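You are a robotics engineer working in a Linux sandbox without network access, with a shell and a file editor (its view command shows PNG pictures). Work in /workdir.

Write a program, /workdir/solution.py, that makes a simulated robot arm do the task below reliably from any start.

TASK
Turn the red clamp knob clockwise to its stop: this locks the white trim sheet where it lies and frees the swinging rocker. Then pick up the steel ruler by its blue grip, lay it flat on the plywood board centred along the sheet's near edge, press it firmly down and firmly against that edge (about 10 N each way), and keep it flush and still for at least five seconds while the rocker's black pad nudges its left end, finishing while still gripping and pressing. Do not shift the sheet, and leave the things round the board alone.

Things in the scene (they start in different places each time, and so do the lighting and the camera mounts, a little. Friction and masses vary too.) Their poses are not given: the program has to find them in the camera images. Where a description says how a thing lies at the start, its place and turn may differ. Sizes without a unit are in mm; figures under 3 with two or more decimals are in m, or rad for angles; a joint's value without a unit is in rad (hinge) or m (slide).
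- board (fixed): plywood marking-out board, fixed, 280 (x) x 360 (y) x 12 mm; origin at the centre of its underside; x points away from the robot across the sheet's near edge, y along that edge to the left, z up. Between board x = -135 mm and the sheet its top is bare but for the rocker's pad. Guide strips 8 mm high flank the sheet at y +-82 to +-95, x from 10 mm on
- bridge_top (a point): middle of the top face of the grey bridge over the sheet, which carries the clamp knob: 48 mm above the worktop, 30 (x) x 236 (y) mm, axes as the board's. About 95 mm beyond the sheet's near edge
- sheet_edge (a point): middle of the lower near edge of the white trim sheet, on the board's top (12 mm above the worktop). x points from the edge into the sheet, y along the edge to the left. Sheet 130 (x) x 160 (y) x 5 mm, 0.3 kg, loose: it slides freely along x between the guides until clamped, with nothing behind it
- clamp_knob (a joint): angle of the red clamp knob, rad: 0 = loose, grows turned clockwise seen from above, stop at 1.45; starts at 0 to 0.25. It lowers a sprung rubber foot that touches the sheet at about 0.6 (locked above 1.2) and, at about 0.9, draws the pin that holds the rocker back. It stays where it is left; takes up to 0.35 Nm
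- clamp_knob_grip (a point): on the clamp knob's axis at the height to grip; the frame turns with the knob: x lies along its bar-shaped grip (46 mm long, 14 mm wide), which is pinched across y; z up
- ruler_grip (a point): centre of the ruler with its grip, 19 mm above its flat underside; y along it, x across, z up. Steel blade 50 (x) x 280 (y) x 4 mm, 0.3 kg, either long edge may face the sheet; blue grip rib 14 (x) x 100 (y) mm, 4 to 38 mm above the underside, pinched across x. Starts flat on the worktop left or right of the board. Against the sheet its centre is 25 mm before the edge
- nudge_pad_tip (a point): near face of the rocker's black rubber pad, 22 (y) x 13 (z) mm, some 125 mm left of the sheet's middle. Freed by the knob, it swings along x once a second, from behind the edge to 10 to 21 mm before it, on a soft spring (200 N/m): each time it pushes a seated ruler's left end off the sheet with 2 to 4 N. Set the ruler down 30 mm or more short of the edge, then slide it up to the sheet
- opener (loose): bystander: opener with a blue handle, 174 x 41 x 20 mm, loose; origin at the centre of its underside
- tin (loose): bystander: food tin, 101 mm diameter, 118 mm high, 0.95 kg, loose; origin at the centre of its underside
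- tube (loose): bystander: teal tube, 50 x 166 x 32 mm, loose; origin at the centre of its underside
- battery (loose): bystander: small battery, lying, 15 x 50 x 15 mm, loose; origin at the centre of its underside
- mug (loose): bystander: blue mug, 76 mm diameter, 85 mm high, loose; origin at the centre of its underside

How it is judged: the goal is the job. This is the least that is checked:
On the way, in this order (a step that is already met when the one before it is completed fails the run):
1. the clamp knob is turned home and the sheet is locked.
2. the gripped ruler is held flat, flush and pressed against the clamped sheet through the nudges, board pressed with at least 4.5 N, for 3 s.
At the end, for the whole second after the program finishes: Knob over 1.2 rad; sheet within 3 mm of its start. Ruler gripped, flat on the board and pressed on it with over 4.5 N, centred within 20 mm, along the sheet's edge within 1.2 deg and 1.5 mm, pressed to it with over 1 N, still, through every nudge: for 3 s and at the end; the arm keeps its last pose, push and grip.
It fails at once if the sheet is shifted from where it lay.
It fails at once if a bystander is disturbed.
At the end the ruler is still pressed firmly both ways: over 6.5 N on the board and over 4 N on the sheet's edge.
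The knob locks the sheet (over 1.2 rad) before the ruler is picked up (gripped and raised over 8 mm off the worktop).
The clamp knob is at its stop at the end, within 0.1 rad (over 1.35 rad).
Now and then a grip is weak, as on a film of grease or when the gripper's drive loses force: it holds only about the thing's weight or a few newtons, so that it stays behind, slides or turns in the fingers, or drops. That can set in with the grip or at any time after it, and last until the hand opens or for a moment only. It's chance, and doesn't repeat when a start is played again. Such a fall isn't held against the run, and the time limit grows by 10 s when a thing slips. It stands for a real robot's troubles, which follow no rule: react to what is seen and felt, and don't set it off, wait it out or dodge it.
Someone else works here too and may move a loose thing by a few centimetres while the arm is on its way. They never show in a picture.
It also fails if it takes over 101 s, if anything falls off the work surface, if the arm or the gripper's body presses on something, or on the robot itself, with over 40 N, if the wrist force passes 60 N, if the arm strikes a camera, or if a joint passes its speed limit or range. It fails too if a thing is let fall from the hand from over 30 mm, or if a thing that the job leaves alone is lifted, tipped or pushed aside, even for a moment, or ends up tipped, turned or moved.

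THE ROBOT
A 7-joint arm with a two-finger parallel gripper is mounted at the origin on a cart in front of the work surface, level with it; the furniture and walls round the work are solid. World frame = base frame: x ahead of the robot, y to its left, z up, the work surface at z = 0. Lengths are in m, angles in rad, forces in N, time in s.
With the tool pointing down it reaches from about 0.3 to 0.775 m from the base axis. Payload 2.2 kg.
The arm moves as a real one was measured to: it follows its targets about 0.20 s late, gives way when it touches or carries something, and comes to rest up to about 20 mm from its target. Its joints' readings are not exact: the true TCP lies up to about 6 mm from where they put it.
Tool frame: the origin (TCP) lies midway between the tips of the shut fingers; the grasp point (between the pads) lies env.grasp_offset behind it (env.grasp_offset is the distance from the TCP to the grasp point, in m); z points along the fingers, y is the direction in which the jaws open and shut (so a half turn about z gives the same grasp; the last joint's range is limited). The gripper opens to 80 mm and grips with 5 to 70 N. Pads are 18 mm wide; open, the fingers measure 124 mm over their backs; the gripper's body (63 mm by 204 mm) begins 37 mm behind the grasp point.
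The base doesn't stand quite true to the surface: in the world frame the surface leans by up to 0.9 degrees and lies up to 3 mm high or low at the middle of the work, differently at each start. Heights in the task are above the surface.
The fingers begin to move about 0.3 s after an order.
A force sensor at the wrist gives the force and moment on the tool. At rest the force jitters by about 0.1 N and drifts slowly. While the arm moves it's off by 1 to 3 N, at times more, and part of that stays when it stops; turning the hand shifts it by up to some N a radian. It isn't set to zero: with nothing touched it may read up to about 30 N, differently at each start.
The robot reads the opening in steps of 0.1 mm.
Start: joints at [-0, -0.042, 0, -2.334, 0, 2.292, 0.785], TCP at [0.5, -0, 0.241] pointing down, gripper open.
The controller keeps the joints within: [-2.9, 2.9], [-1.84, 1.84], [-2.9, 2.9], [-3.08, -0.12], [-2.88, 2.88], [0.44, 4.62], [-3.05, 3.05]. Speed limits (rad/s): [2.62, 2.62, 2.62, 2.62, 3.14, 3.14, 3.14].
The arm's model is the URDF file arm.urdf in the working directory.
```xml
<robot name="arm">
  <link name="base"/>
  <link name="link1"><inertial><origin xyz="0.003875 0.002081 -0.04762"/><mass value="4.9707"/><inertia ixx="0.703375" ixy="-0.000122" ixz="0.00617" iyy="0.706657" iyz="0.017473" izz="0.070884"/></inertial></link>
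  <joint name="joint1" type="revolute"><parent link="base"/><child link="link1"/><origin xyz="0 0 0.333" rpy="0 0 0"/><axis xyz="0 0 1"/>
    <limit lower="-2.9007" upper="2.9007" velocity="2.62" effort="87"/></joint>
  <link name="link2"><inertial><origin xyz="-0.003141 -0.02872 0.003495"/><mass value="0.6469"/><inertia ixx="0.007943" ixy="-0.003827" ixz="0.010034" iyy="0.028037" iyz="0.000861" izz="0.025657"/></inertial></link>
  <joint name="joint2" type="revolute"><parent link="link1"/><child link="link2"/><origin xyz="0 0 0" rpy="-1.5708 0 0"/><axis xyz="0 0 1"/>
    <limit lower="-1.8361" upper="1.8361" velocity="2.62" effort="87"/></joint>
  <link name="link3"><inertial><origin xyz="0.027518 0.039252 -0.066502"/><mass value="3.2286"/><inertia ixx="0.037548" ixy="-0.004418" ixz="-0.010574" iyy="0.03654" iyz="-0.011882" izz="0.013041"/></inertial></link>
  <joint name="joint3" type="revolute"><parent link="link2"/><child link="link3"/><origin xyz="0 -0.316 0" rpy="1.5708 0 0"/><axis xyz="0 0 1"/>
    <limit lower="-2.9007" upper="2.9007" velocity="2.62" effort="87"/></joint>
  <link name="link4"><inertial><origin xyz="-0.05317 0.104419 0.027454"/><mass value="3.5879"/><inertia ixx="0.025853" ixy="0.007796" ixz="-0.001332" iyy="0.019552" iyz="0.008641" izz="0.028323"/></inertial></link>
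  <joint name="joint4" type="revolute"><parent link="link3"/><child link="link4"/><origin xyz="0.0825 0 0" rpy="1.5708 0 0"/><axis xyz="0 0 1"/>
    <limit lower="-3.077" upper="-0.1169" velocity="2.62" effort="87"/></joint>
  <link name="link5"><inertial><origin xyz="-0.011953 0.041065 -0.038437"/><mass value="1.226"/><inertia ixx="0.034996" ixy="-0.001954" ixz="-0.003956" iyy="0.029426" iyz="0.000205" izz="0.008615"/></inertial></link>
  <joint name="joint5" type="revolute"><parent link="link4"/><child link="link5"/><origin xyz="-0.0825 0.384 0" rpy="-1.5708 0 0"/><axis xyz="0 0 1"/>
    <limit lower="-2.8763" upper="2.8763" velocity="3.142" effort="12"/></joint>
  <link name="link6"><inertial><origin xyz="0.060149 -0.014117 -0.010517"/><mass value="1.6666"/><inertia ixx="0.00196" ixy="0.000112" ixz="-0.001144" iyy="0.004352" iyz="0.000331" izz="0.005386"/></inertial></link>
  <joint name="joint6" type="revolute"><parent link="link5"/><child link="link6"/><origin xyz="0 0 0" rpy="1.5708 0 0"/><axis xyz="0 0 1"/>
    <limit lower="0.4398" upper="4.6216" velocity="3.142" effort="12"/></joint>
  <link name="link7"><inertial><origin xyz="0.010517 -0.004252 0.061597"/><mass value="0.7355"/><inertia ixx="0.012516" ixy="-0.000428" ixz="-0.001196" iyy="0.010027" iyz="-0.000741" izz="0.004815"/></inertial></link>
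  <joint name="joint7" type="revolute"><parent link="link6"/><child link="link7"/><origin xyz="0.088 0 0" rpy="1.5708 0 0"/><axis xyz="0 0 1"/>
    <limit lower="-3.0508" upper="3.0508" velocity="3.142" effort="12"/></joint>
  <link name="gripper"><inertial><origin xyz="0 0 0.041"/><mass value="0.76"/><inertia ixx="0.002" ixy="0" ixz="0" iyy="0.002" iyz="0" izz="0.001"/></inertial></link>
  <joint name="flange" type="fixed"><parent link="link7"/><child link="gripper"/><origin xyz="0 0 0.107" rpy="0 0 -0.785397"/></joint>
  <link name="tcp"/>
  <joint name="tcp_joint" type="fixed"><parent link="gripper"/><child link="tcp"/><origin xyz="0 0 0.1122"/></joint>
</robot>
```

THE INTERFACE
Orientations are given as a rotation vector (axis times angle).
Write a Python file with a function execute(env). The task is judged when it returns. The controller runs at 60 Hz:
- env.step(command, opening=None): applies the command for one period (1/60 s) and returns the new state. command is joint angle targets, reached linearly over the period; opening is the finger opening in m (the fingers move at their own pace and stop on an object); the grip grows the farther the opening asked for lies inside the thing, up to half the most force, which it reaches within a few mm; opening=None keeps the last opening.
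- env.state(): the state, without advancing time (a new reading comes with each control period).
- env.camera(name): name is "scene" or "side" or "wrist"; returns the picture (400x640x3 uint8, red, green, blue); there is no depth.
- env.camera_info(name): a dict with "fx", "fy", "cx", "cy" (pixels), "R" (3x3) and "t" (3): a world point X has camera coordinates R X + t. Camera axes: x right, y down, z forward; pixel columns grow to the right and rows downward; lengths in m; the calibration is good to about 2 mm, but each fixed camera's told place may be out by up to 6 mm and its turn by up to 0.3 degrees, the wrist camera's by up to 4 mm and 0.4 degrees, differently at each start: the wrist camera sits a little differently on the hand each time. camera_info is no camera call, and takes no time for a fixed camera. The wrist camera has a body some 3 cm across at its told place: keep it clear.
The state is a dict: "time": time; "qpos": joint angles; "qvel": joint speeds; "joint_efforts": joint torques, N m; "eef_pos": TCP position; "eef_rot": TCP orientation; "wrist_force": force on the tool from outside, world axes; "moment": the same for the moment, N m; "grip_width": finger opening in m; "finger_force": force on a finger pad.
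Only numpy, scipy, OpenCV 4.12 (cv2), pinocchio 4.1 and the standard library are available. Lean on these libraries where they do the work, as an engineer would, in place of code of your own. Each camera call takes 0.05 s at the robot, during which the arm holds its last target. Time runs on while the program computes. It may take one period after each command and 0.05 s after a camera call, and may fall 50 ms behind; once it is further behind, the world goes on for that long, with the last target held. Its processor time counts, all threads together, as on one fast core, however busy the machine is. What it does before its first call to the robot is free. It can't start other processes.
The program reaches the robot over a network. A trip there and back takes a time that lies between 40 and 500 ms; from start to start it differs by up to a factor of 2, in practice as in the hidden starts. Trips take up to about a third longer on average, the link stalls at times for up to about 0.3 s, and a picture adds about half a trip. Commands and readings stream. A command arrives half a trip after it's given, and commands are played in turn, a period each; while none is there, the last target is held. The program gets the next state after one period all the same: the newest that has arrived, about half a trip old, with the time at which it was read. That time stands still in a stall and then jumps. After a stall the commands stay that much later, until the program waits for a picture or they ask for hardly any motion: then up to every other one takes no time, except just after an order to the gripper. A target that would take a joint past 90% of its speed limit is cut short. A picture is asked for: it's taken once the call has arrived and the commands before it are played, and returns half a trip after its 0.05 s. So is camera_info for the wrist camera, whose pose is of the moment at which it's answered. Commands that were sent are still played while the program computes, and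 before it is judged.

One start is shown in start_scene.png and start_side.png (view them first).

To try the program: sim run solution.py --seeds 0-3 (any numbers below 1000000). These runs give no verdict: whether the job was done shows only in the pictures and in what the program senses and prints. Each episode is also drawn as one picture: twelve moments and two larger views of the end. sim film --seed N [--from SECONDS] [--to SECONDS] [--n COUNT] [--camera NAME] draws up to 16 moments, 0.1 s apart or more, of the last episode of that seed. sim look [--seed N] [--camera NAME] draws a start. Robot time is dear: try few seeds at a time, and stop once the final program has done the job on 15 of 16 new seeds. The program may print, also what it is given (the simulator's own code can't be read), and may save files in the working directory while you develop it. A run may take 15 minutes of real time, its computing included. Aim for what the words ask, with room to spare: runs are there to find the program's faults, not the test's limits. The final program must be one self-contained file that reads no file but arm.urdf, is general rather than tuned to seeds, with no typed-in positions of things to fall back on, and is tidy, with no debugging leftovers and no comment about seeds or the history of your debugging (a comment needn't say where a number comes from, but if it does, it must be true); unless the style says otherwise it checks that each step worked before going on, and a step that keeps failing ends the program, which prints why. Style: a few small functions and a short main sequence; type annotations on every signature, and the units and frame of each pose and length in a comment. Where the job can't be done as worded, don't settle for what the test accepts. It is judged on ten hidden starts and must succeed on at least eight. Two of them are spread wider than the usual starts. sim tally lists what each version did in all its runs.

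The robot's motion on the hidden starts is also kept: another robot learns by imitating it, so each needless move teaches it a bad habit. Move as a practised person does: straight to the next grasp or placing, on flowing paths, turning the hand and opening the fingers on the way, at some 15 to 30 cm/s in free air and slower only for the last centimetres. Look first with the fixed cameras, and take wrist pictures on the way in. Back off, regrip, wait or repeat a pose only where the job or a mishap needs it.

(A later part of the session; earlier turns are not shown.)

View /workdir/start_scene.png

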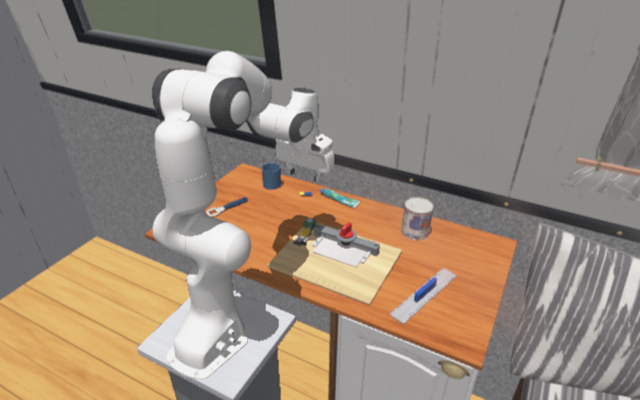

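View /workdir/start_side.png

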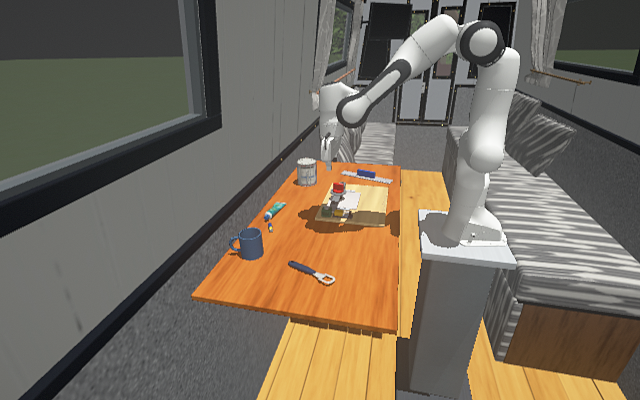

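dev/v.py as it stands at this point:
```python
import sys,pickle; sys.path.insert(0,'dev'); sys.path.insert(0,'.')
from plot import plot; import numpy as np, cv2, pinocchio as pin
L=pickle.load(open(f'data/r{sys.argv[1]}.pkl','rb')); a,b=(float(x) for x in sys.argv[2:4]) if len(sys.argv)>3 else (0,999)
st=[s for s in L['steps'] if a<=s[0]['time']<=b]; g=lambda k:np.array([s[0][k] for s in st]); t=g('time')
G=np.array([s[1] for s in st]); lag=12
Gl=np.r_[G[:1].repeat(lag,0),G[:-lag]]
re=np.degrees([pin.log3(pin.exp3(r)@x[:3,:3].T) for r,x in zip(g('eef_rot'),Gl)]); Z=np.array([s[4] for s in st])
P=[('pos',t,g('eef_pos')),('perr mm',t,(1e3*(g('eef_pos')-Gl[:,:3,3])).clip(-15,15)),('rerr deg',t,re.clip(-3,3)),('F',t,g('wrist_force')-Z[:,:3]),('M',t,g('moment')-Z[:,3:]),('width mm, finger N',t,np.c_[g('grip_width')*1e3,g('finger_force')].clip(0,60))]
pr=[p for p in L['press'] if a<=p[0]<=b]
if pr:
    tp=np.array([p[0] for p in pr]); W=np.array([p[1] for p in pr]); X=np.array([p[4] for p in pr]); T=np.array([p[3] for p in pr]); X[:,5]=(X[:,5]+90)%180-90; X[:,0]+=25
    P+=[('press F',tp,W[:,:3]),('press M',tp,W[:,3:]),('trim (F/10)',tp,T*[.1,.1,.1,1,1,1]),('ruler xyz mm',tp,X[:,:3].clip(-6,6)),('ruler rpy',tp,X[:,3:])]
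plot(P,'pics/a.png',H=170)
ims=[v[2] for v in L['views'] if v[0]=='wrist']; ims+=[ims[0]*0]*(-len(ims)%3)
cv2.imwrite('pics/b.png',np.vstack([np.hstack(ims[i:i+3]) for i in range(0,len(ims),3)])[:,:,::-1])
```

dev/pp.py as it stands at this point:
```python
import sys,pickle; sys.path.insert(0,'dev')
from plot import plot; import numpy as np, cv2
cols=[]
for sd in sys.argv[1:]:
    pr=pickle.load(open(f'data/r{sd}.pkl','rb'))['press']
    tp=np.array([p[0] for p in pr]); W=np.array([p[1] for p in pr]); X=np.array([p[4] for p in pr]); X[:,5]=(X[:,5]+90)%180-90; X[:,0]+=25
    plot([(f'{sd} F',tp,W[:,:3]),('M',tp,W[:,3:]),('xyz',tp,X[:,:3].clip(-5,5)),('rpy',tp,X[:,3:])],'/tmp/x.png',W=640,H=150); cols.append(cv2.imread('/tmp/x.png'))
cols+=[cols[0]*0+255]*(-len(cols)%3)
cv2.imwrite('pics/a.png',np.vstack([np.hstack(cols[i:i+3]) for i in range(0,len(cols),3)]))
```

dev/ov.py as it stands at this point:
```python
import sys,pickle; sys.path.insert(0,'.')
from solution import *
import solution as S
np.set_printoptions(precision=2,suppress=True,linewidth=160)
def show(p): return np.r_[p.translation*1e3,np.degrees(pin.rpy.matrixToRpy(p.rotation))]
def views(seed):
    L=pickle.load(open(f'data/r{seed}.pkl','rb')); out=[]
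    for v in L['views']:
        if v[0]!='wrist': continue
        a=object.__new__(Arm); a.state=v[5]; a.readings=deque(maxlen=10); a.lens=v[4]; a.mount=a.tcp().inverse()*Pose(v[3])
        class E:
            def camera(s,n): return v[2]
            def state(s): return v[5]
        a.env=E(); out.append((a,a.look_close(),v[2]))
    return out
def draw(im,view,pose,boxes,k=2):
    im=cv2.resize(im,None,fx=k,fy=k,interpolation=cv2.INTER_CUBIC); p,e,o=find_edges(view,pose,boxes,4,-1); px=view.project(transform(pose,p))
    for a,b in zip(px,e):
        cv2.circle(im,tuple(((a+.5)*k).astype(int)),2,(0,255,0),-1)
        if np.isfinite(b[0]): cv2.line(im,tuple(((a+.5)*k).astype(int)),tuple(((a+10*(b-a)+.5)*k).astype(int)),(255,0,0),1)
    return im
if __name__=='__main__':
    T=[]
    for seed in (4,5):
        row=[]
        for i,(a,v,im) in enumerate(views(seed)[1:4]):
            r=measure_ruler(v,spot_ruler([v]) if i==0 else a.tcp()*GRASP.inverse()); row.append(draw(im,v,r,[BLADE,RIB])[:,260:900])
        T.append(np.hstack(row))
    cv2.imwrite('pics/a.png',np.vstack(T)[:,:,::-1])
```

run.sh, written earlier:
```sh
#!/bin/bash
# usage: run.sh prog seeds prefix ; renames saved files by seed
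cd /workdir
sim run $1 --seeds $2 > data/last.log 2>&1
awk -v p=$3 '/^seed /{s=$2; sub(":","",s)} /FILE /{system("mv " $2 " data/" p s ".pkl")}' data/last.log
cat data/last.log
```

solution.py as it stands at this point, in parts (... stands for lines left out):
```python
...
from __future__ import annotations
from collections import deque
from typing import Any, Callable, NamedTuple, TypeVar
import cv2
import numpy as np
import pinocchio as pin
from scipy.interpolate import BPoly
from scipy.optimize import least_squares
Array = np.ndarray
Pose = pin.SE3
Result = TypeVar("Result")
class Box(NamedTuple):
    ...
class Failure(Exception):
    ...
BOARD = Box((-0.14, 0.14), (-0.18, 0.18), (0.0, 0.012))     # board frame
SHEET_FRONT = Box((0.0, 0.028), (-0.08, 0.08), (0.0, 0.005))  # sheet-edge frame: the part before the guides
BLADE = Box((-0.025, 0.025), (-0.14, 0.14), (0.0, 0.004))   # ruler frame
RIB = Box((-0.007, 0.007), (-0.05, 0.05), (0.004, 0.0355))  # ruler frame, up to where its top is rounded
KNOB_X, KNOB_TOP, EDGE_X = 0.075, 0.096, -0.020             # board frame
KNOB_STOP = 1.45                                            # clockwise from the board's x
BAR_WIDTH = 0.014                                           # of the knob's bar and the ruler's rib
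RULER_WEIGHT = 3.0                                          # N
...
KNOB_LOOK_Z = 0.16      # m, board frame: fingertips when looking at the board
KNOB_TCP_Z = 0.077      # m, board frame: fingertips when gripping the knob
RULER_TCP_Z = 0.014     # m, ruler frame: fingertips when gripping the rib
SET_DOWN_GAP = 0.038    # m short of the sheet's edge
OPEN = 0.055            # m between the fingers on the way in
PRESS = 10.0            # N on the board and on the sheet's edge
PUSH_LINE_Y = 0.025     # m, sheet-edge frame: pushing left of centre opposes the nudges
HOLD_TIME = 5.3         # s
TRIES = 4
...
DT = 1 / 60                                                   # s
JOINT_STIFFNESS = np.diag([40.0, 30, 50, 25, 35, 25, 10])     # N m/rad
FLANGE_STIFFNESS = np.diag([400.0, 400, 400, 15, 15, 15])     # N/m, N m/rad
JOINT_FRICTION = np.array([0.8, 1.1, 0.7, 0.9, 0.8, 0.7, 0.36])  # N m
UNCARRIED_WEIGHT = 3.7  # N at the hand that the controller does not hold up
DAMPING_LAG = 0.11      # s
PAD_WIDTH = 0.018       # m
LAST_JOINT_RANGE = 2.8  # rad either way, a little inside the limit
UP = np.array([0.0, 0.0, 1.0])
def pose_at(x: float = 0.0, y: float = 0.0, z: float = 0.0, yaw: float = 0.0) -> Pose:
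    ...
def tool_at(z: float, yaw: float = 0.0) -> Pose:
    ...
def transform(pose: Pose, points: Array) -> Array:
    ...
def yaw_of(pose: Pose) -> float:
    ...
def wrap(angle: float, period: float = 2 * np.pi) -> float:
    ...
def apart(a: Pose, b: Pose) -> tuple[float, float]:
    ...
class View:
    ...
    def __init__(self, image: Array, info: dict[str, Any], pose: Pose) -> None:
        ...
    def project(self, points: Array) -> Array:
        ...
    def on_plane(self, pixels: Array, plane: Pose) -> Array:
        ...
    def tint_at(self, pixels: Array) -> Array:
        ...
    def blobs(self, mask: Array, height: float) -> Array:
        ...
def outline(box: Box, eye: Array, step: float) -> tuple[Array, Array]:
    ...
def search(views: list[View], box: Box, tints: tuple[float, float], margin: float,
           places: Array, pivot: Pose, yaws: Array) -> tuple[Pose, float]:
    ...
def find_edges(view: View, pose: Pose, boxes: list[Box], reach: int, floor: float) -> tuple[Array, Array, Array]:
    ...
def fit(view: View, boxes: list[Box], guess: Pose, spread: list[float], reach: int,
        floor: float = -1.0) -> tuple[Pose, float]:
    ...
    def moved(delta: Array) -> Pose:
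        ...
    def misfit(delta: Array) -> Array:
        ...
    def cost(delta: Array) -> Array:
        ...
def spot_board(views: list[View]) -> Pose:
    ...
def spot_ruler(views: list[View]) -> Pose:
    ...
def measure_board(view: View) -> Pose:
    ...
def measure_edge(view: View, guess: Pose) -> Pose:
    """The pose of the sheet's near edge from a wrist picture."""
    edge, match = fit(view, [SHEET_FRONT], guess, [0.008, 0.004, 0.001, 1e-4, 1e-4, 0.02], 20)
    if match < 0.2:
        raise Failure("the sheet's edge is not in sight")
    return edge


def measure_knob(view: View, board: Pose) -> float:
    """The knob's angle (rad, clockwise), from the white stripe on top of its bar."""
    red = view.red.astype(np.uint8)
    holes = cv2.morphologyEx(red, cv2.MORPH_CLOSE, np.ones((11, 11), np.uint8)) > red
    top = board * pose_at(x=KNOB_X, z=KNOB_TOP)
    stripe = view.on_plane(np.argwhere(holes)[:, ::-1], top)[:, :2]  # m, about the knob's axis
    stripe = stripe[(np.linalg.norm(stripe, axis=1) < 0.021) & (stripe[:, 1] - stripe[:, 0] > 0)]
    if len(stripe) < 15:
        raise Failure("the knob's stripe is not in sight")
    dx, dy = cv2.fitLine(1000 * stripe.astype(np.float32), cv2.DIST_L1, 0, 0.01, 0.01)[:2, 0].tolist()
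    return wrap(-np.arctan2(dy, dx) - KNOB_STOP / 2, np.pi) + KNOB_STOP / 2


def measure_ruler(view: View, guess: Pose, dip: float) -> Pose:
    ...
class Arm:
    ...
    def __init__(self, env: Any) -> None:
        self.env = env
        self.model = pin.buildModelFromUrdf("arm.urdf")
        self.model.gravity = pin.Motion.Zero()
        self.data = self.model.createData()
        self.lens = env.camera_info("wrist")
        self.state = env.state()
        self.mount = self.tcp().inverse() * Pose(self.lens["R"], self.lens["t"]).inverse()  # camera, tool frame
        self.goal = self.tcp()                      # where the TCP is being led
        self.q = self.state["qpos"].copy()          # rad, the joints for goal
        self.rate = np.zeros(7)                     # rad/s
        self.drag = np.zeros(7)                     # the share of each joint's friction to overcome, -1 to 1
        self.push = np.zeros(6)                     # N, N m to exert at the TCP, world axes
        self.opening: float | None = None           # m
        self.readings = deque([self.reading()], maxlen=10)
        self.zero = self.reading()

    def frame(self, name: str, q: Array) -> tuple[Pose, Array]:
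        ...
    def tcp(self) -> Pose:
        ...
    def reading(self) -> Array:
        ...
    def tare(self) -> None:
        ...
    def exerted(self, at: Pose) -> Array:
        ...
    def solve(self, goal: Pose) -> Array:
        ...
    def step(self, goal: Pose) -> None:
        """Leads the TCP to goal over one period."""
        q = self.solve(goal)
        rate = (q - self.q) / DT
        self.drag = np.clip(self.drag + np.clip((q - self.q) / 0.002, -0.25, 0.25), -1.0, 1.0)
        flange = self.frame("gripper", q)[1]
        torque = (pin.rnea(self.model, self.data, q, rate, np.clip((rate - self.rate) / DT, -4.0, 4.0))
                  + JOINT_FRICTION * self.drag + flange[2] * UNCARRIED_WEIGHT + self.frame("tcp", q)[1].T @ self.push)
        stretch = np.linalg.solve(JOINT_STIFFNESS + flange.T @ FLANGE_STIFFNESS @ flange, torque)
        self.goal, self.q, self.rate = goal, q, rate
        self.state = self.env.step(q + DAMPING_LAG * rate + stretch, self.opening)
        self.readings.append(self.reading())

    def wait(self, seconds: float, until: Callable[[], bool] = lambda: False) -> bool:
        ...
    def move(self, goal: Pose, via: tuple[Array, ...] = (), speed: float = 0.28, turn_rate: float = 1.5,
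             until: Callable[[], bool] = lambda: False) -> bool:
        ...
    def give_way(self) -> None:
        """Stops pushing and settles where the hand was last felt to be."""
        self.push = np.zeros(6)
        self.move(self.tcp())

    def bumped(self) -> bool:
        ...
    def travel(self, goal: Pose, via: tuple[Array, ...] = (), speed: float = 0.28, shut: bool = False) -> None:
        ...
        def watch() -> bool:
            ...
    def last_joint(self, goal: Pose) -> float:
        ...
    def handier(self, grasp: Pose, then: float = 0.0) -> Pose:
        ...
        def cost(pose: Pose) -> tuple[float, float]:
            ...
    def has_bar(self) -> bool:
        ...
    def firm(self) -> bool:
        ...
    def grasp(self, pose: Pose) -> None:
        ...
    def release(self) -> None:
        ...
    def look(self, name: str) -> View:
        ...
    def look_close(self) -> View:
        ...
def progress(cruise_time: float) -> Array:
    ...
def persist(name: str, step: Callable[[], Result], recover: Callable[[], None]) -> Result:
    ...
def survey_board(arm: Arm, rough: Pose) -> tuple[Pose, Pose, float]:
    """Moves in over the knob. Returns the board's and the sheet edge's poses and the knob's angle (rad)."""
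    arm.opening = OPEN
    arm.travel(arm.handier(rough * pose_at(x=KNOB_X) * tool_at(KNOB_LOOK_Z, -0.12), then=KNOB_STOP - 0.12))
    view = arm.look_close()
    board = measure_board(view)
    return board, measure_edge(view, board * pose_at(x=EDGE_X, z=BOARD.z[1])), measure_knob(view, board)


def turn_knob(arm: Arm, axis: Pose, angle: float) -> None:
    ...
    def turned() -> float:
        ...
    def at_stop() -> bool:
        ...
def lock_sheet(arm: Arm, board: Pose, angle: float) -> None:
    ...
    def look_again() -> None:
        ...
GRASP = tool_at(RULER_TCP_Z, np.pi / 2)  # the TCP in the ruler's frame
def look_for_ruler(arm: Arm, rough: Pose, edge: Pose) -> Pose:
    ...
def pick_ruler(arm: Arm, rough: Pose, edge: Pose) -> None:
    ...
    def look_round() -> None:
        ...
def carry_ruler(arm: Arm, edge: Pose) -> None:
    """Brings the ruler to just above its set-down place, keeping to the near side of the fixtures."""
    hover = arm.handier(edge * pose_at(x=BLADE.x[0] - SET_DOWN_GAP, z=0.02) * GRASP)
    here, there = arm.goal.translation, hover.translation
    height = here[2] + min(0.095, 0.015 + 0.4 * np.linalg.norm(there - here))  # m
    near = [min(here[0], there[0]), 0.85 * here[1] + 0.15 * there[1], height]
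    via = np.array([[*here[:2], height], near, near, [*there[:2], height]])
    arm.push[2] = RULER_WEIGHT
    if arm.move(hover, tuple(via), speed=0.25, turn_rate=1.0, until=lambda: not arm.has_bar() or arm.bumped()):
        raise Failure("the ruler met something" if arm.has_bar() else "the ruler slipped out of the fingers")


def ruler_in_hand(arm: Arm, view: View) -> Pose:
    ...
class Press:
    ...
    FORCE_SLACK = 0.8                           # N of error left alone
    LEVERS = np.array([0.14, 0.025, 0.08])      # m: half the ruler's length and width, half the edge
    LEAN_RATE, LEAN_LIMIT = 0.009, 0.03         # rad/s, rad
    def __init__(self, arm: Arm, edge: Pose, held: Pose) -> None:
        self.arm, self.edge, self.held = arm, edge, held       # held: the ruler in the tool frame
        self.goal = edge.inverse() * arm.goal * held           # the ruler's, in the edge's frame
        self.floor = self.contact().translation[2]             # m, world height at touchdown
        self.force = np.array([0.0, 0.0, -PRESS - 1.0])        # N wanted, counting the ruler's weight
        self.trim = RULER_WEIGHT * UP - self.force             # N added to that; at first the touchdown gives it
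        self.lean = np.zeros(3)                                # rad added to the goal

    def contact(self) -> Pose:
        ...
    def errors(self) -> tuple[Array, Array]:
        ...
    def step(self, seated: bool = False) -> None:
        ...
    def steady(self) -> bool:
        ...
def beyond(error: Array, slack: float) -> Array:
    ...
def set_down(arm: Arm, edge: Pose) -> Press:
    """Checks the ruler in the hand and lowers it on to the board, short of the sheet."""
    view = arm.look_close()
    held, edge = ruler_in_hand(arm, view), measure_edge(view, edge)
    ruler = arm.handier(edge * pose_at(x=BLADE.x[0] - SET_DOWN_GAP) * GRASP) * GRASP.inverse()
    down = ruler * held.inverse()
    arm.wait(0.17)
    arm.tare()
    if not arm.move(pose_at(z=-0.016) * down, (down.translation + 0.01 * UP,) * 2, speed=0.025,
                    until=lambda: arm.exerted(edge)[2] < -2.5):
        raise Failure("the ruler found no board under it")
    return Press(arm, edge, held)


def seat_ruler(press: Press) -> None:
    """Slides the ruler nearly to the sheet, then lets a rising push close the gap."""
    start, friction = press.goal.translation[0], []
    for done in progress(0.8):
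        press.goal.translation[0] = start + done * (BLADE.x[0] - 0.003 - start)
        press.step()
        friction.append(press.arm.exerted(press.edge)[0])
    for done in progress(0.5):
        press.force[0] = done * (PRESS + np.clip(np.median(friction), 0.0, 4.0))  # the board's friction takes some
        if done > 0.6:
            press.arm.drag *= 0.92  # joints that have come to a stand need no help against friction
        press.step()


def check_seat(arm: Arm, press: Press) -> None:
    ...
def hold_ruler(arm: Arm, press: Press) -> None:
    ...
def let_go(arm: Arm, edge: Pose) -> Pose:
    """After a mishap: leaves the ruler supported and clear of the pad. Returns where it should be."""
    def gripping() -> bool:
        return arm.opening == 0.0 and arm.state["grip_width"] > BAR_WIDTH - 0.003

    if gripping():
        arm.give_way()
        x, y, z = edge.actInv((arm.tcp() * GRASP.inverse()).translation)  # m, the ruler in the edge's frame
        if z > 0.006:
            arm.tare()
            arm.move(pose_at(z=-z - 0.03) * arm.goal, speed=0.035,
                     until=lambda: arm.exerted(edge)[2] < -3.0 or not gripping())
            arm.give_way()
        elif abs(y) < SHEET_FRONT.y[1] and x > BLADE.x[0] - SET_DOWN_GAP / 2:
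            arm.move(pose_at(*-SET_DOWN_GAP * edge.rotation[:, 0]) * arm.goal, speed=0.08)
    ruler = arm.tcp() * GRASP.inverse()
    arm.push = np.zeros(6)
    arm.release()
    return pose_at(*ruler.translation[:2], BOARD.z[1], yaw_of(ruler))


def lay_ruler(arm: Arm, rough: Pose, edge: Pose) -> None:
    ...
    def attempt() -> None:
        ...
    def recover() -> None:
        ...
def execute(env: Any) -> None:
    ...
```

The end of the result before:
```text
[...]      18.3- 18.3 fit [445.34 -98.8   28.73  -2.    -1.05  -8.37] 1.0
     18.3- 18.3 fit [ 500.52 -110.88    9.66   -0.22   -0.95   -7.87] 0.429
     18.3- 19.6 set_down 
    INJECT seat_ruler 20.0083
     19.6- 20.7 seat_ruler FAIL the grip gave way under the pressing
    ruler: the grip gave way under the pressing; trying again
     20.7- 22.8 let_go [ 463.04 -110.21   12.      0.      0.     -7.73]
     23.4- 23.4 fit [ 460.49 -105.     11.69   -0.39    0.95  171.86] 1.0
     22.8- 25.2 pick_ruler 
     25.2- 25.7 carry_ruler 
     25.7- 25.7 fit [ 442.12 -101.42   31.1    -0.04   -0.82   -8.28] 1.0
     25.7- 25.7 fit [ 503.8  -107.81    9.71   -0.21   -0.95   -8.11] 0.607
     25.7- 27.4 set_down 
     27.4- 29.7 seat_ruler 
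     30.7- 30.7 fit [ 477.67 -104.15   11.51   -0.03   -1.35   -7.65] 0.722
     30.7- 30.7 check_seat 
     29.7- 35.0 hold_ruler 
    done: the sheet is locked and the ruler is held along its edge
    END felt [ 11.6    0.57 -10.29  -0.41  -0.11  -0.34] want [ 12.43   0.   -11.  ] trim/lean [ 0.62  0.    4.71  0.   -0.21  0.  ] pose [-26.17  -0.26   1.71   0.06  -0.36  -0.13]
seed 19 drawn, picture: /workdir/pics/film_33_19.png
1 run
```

```bash
cd /workdir; python dev/v.py 6 13 50
```

View /workdir/pics/a.png

View /workdir/pics/film_32_6.png

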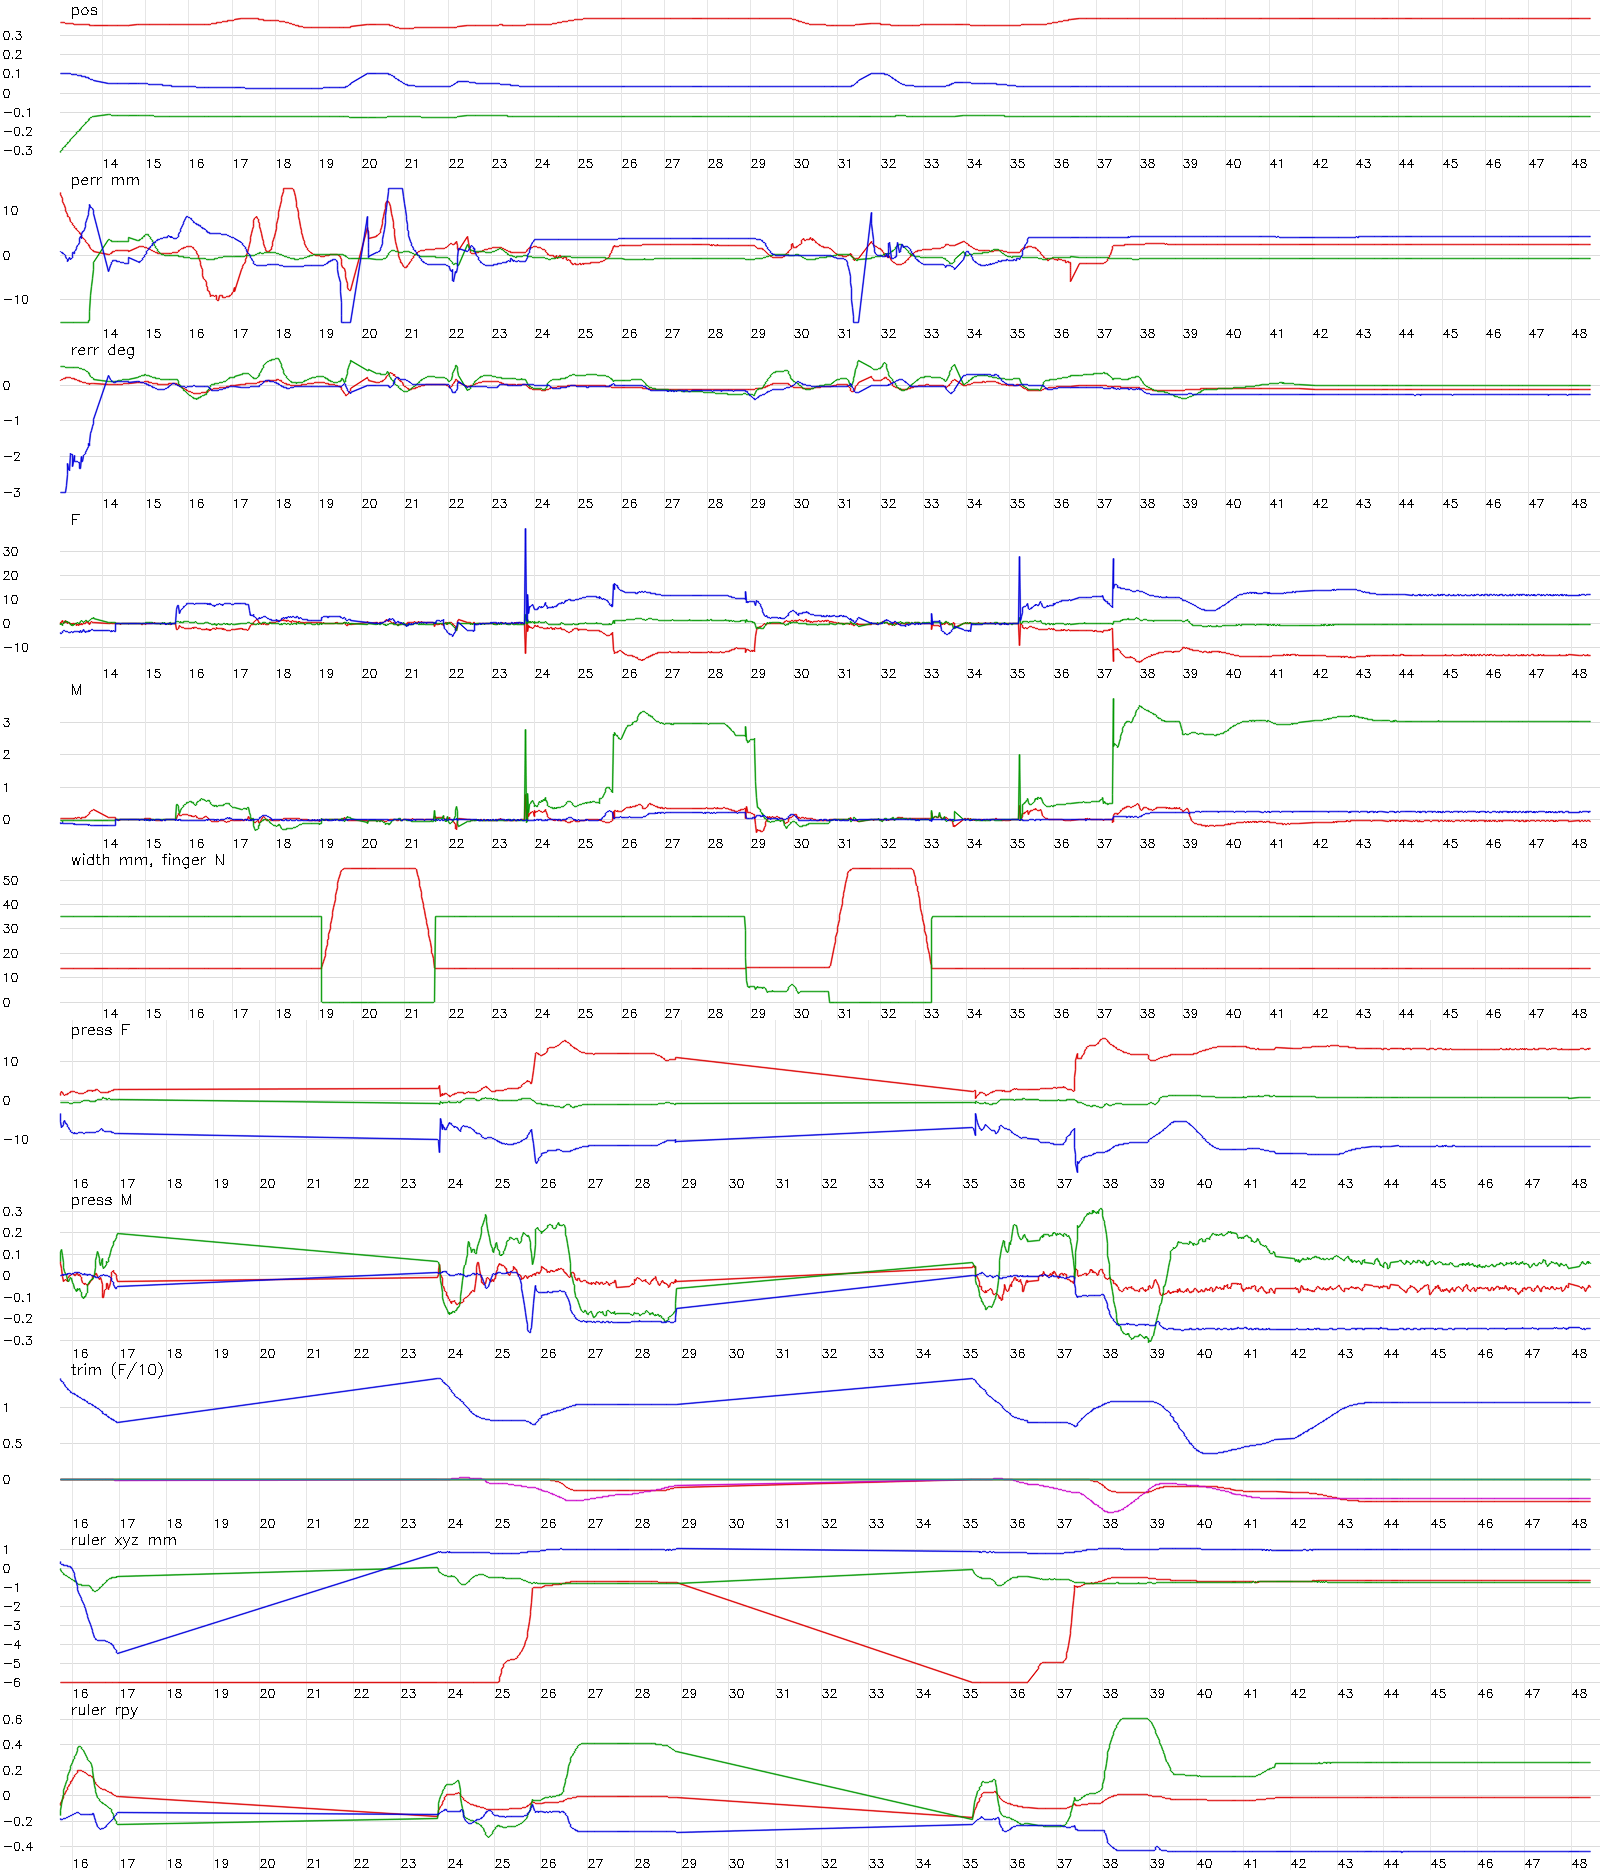

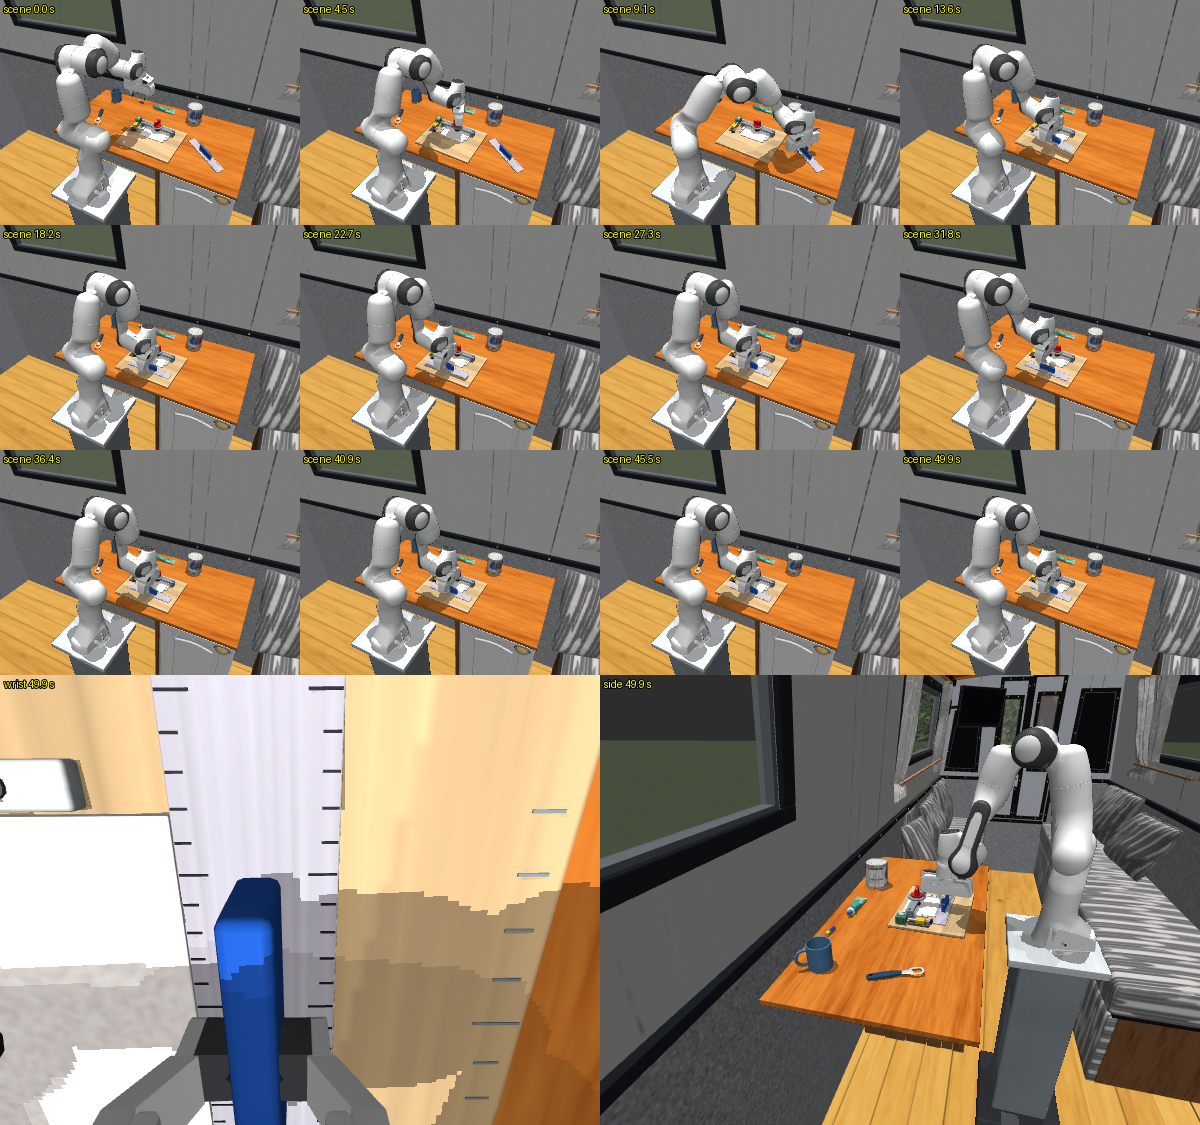

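```bash
cd /workdir; python - <<'E'
s=open('solution.py').read()
def rep(a,b):
    global s
    assert s.count(a)==1,a
    s=s.replace(a,b)
rep("        if done > 0.6:\n            press.arm.drag *= 0.92  # joints that have come to a stand need no help against friction\n",
    "        press.arm.drag_limit = 1.0 - 0.45 * done ** 3  # full help against friction overshoots in a blocked arm\n")
rep("np.clip((q - self.q) / 0.002, -0.25, 0.25), -1.0, 1.0)","np.clip((q - self.q) / 0.002, -0.25, 0.25), -self.drag_limit, self.drag_limit)")
rep("to overcome, -1 to 1\n","to overcome, signed\n        self.drag_limit = 1.0\n")
rep("        self.push = np.zeros(6)\n        self.move(self.tcp())","        self.push, self.drag_limit = np.zeros(6), 1.0\n        self.move(self.tcp())")
rep("    arm.push = np.zeros(6)\n    arm.release()","    arm.push, arm.drag_limit = np.zeros(6), 1.0\n    arm.release()")
rep("self.force = np.array([0.0, 0.0, -PRESS - 1.0])        # N wanted, counting the ruler's weight","self.force = -(PRESS + RULER_WEIGHT) * UP              # N wanted on the board and the edge")
rep("SET_DOWN_GAP, z=0.02)","SET_DOWN_GAP, z=0.017)")
rep("(down.translation + 0.01 * UP,) * 2, speed=0.025","(down.translation + 0.008 * UP,) * 2, speed=0.019")
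open('solution.py','w').write(s)
E
dev/run.sh dev/h.py 20-25 r | grep -v -e search -e 'measure_knob' -e ' fit ' -e FILE -e drawn -e printed -e _ruler' $' -e 'set_down $'; python dev/pp.py 20 21 22 23 24 25
```

View /workdir/pics/a.png

```text
seed 20: ran (22.55 s, 0.17 s of it while the program computed)
  peaks (forces smoothed over 0.04 s; joint_speed as a share of its limit): {'wrist_N': 18.64, 'joint_speed': 0.41}; upsets: ['ruler was moved 26 mm at 6.5 s']
      1.3-  5.3 turn_knob 
     11.7- 11.7 ruler_in_hand [ -4.25   1.11  13.67 179.05  -0.    90.04]
     16.8- 16.8 check_seat 
    done: the sheet is locked and the ruler is held along its edge
    END felt [ 13.61  -0.66 -13.44   0.17  -0.11  -0.15] want [ 13.03  -0.   -13.  ] trim/lean [ 0.    0.    9.24  0.   -0.42  0.  ] pose [-26.97  -0.44   1.32  -0.35   0.78 179.8 ]
seed 21: ran (23.05 s, 0.15 s of it while the program computed)
  peaks (forces smoothed over 0.04 s; joint_speed as a share of its limit): {'wrist_N': 15.96, 'joint_speed': 0.41}
      1.7-  5.9 turn_knob 
     12.0- 12.0 ruler_in_hand [ -4.52   0.98  14.01 179.47  -0.    90.03]
     17.3- 17.3 check_seat 
    done: the sheet is locked and the ruler is held along its edge
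    END felt [ 13.06  -0.18 -12.38   0.03  -0.1   -0.29] want [ 12.95  -0.   -13.  ] trim/lean [ 0.43  0.    5.08  0.   -0.38  0.  ] pose [-28.06  -0.56   1.05  -0.09   0.62 179.59]
seed 22: ran (23.37 s)
  peaks (forces smoothed over 0.04 s; joint_speed as a share of its limit): {'wrist_N': 18.66, 'joint_speed': 0.41}
      1.4-  5.6 turn_knob 
     12.2- 12.2 ruler_in_hand [ -3.02   1.15  14.38 179.59   0.    89.84]
     17.7- 17.7 check_seat 
    done: the sheet is locked and the ruler is held along its edge
    END felt [ 12.85  -1.69 -12.05  -0.39  -0.15  -0.2 ] want [ 12.83  -0.   -13.  ] trim/lean [ 0.05  0.   10.64  0.   -0.12  0.  ] pose [-25.34  -0.64   0.69  -0.23  -0.44  -0.14]
seed 23: ran (24.93 s, 0.05 s of it while the program computed)
  peaks (forces smoothed over 0.04 s; joint_speed as a share of its limit): {'wrist_N': 18.98, 'joint_speed': 0.41}; upsets: ['ruler was moved 27 mm at 7.1 s']
      1.1-  5.8 turn_knob 
     12.8- 12.8 ruler_in_hand [ -3.78   1.03  13.77 179.48   0.    90.07]
     19.2- 19.2 check_seat 
    done: the sheet is locked and the ruler is held along its edge
    END felt [ 11.29   1.71 -11.7   -0.37   0.05  -0.24] want [ 12.32  -0.   -13.  ] trim/lean [-1.24  0.    6.08  0.   -0.11  0.  ] pose [-25.4   -0.41  -0.6   -0.06  -0.09 179.94]
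seed 24: ran (22.95 s, 0.1 s of it while the program computed)
  peaks (forces smoothed over 0.04 s; joint_speed as a share of its limit): {'wrist_N': 21.25, 'joint_speed': 0.41}; upsets: ['ruler was moved 35 mm at 6.5 s']
      1.2-  5.2 turn_knob 
     11.9- 11.9 ruler_in_hand [ -3.13  -2.16  13.54 179.94   0.    90.18]
     17.2- 17.2 check_seat 
    done: the sheet is locked and the ruler is held along its edge
    END felt [ 13.43  -0.63 -13.77   0.18   0.05  -0.02] want [ 12.75  -0.   -13.  ] trim/lean [-4.4   0.   12.68  0.   -0.21 -0.09] pose [-26.54  -0.18   1.36   0.06   0.13 179.63]
seed 25: ran (23.32 s, 0.07 s of it while the program computed)
  peaks (forces smoothed over 0.04 s; joint_speed as a share of its limit): {'wrist_N': 19.49, 'joint_speed': 0.42}
      1.6-  5.7 turn_knob 
     12.1- 12.1 ruler_in_hand [ -2.87  -1.51  12.93 179.65   0.    90.04]
     17.6- 17.6 check_seat 
    done: the sheet is locked and the ruler is held along its edge
    END felt [ 13.42  -1.67 -13.23   0.35   0.1   -0.08] want [ 12.74  -0.   -13.  ] trim/lean [-1.18  0.   10.56  0.   -0.32  0.  ] pose [-26.18  -1.41   0.33   0.04   0.4  179.53]
6 run
```

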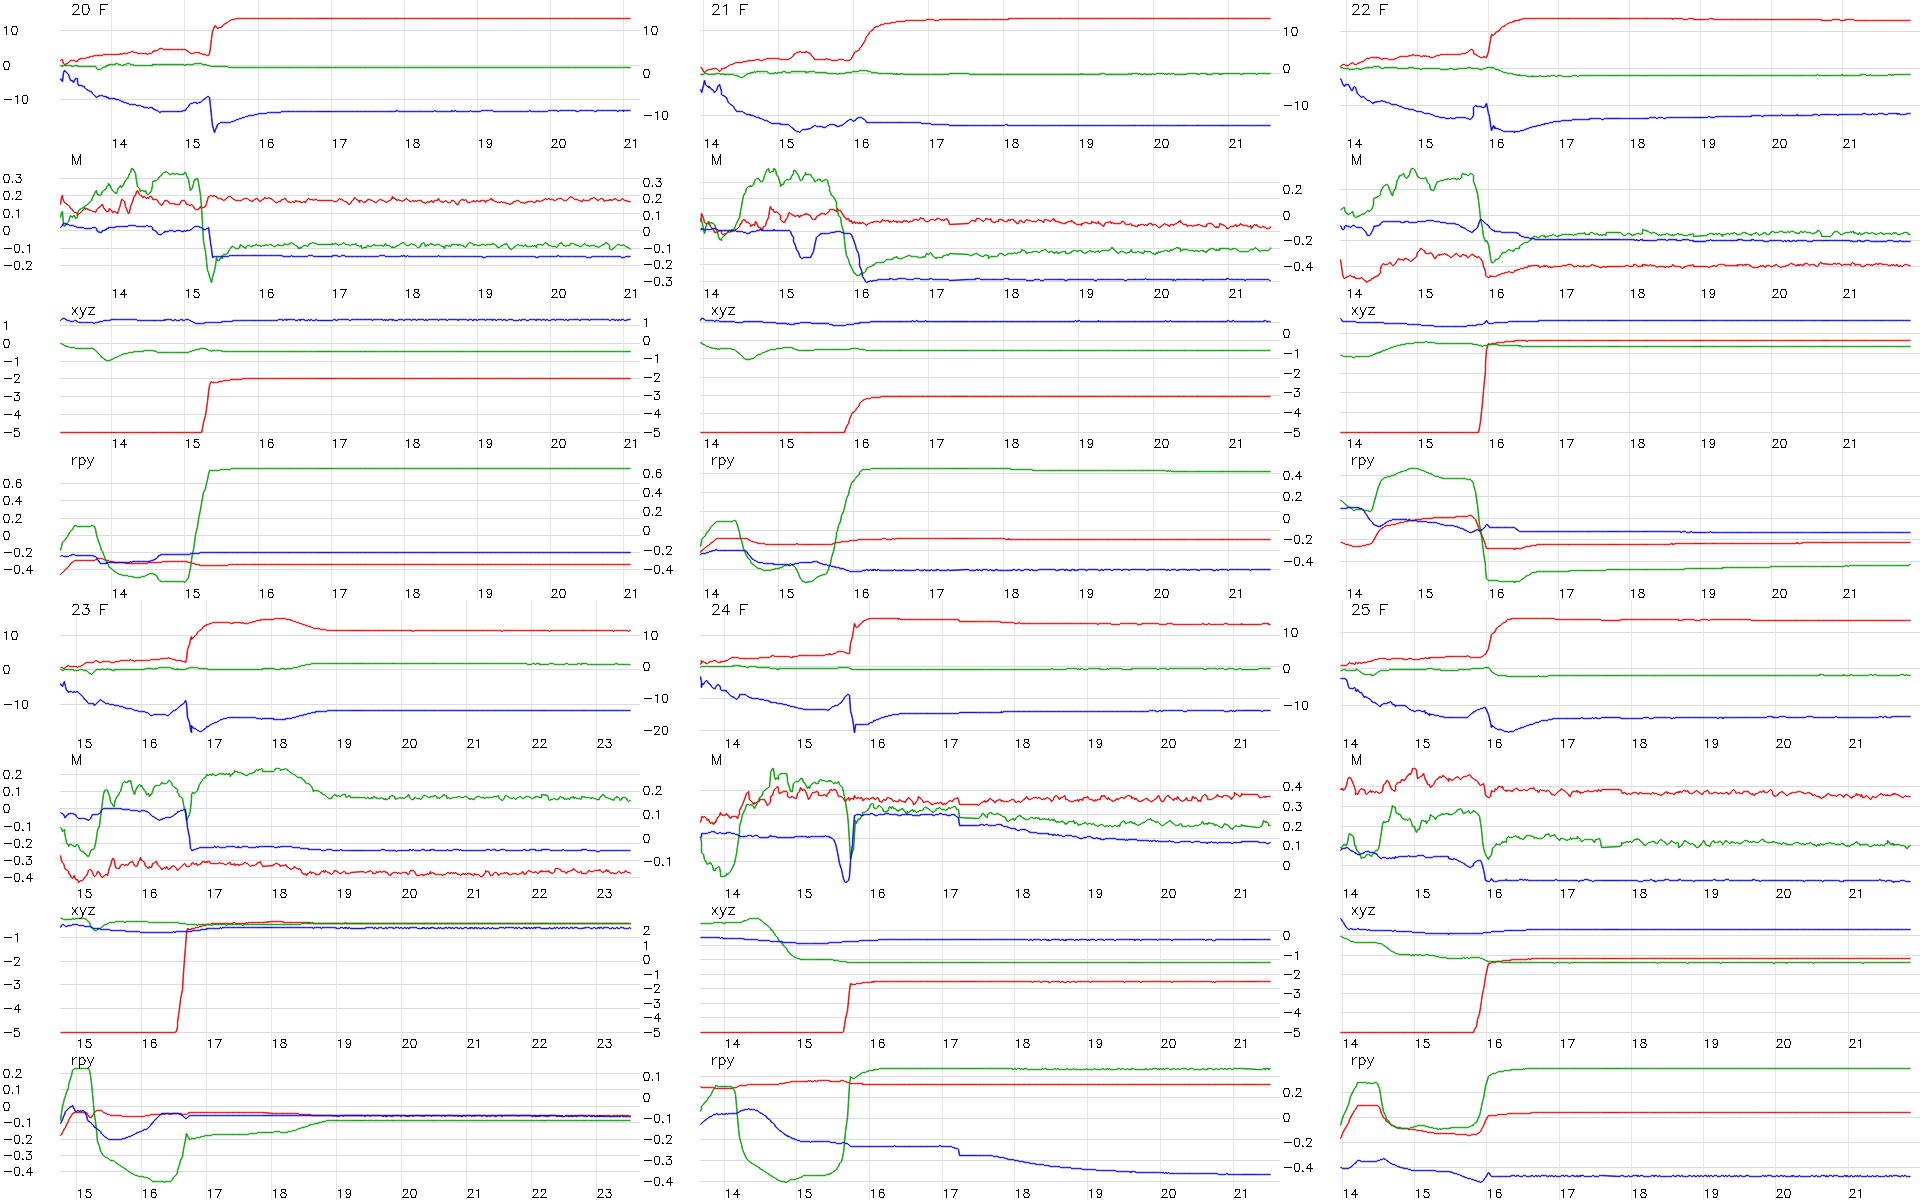

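```bash
cd /workdir; awk '/^seed 21/,/^seed 22/' data/last.log | grep fit; cat > dev/gap.py <<'E'
import sys; sys.path.insert(0,'dev')
from ov import *
T=[]
for seed in sys.argv[1:]:
    a,v,im=views(seed)[-1]; r=measure_ruler(v,a.tcp()*GRASP.inverse(),.003)
    if abs(wrap(yaw_of(r)))>1.57: r=r*pose_at(yaw=np.pi)
    s=np.sign((r.inverse()*v.pose).translation[1])
    Y,X=np.meshgrid(s*np.arange(.095,0.0,-.00016),np.arange(.017,.033,.00008),indexing='ij')
    t=cv2.remap(im,v.project(transform(r,np.stack([X,Y,X*0+.004],-1))).astype('f4'),None,cv2.INTER_CUBIC)
    cv2.putText(t,f'{seed} {"near" if (r.inverse()*v.pose).translation[0]>0 else "far"}',(3,20),0,.6,(255,0,0),2); T.append(t)
cv2.imwrite('pics/a.png',np.hstack(T)[:,:,::-1])
E
python dev/gap.py 20 21 22 23 24 25 6 8 9
```

View /workdir/pics/a.png

```text
      1.7-  1.7 fit [ 509.07 -151.82    1.92   -1.15    0.26   -7.03] 0.941
      1.7-  1.7 fit [ 491.02 -148.53   15.43   -1.15    0.26   -7.22] 0.592
      8.0-  8.0 fit [ 403.75 -479.95    9.07   -1.24    0.9    29.8 ] 1.0
     12.0- 12.0 fit [ 428.96 -133.05   31.78    0.68   -0.34  172.84] 1.0
     12.0- 12.0 fit [ 489.76 -148.38   15.43   -1.15    0.27   -6.81] 0.37
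     17.3- 17.3 fit [ 461.89 -145.7    17.06    0.95    0.39  172.98] 0.765
```

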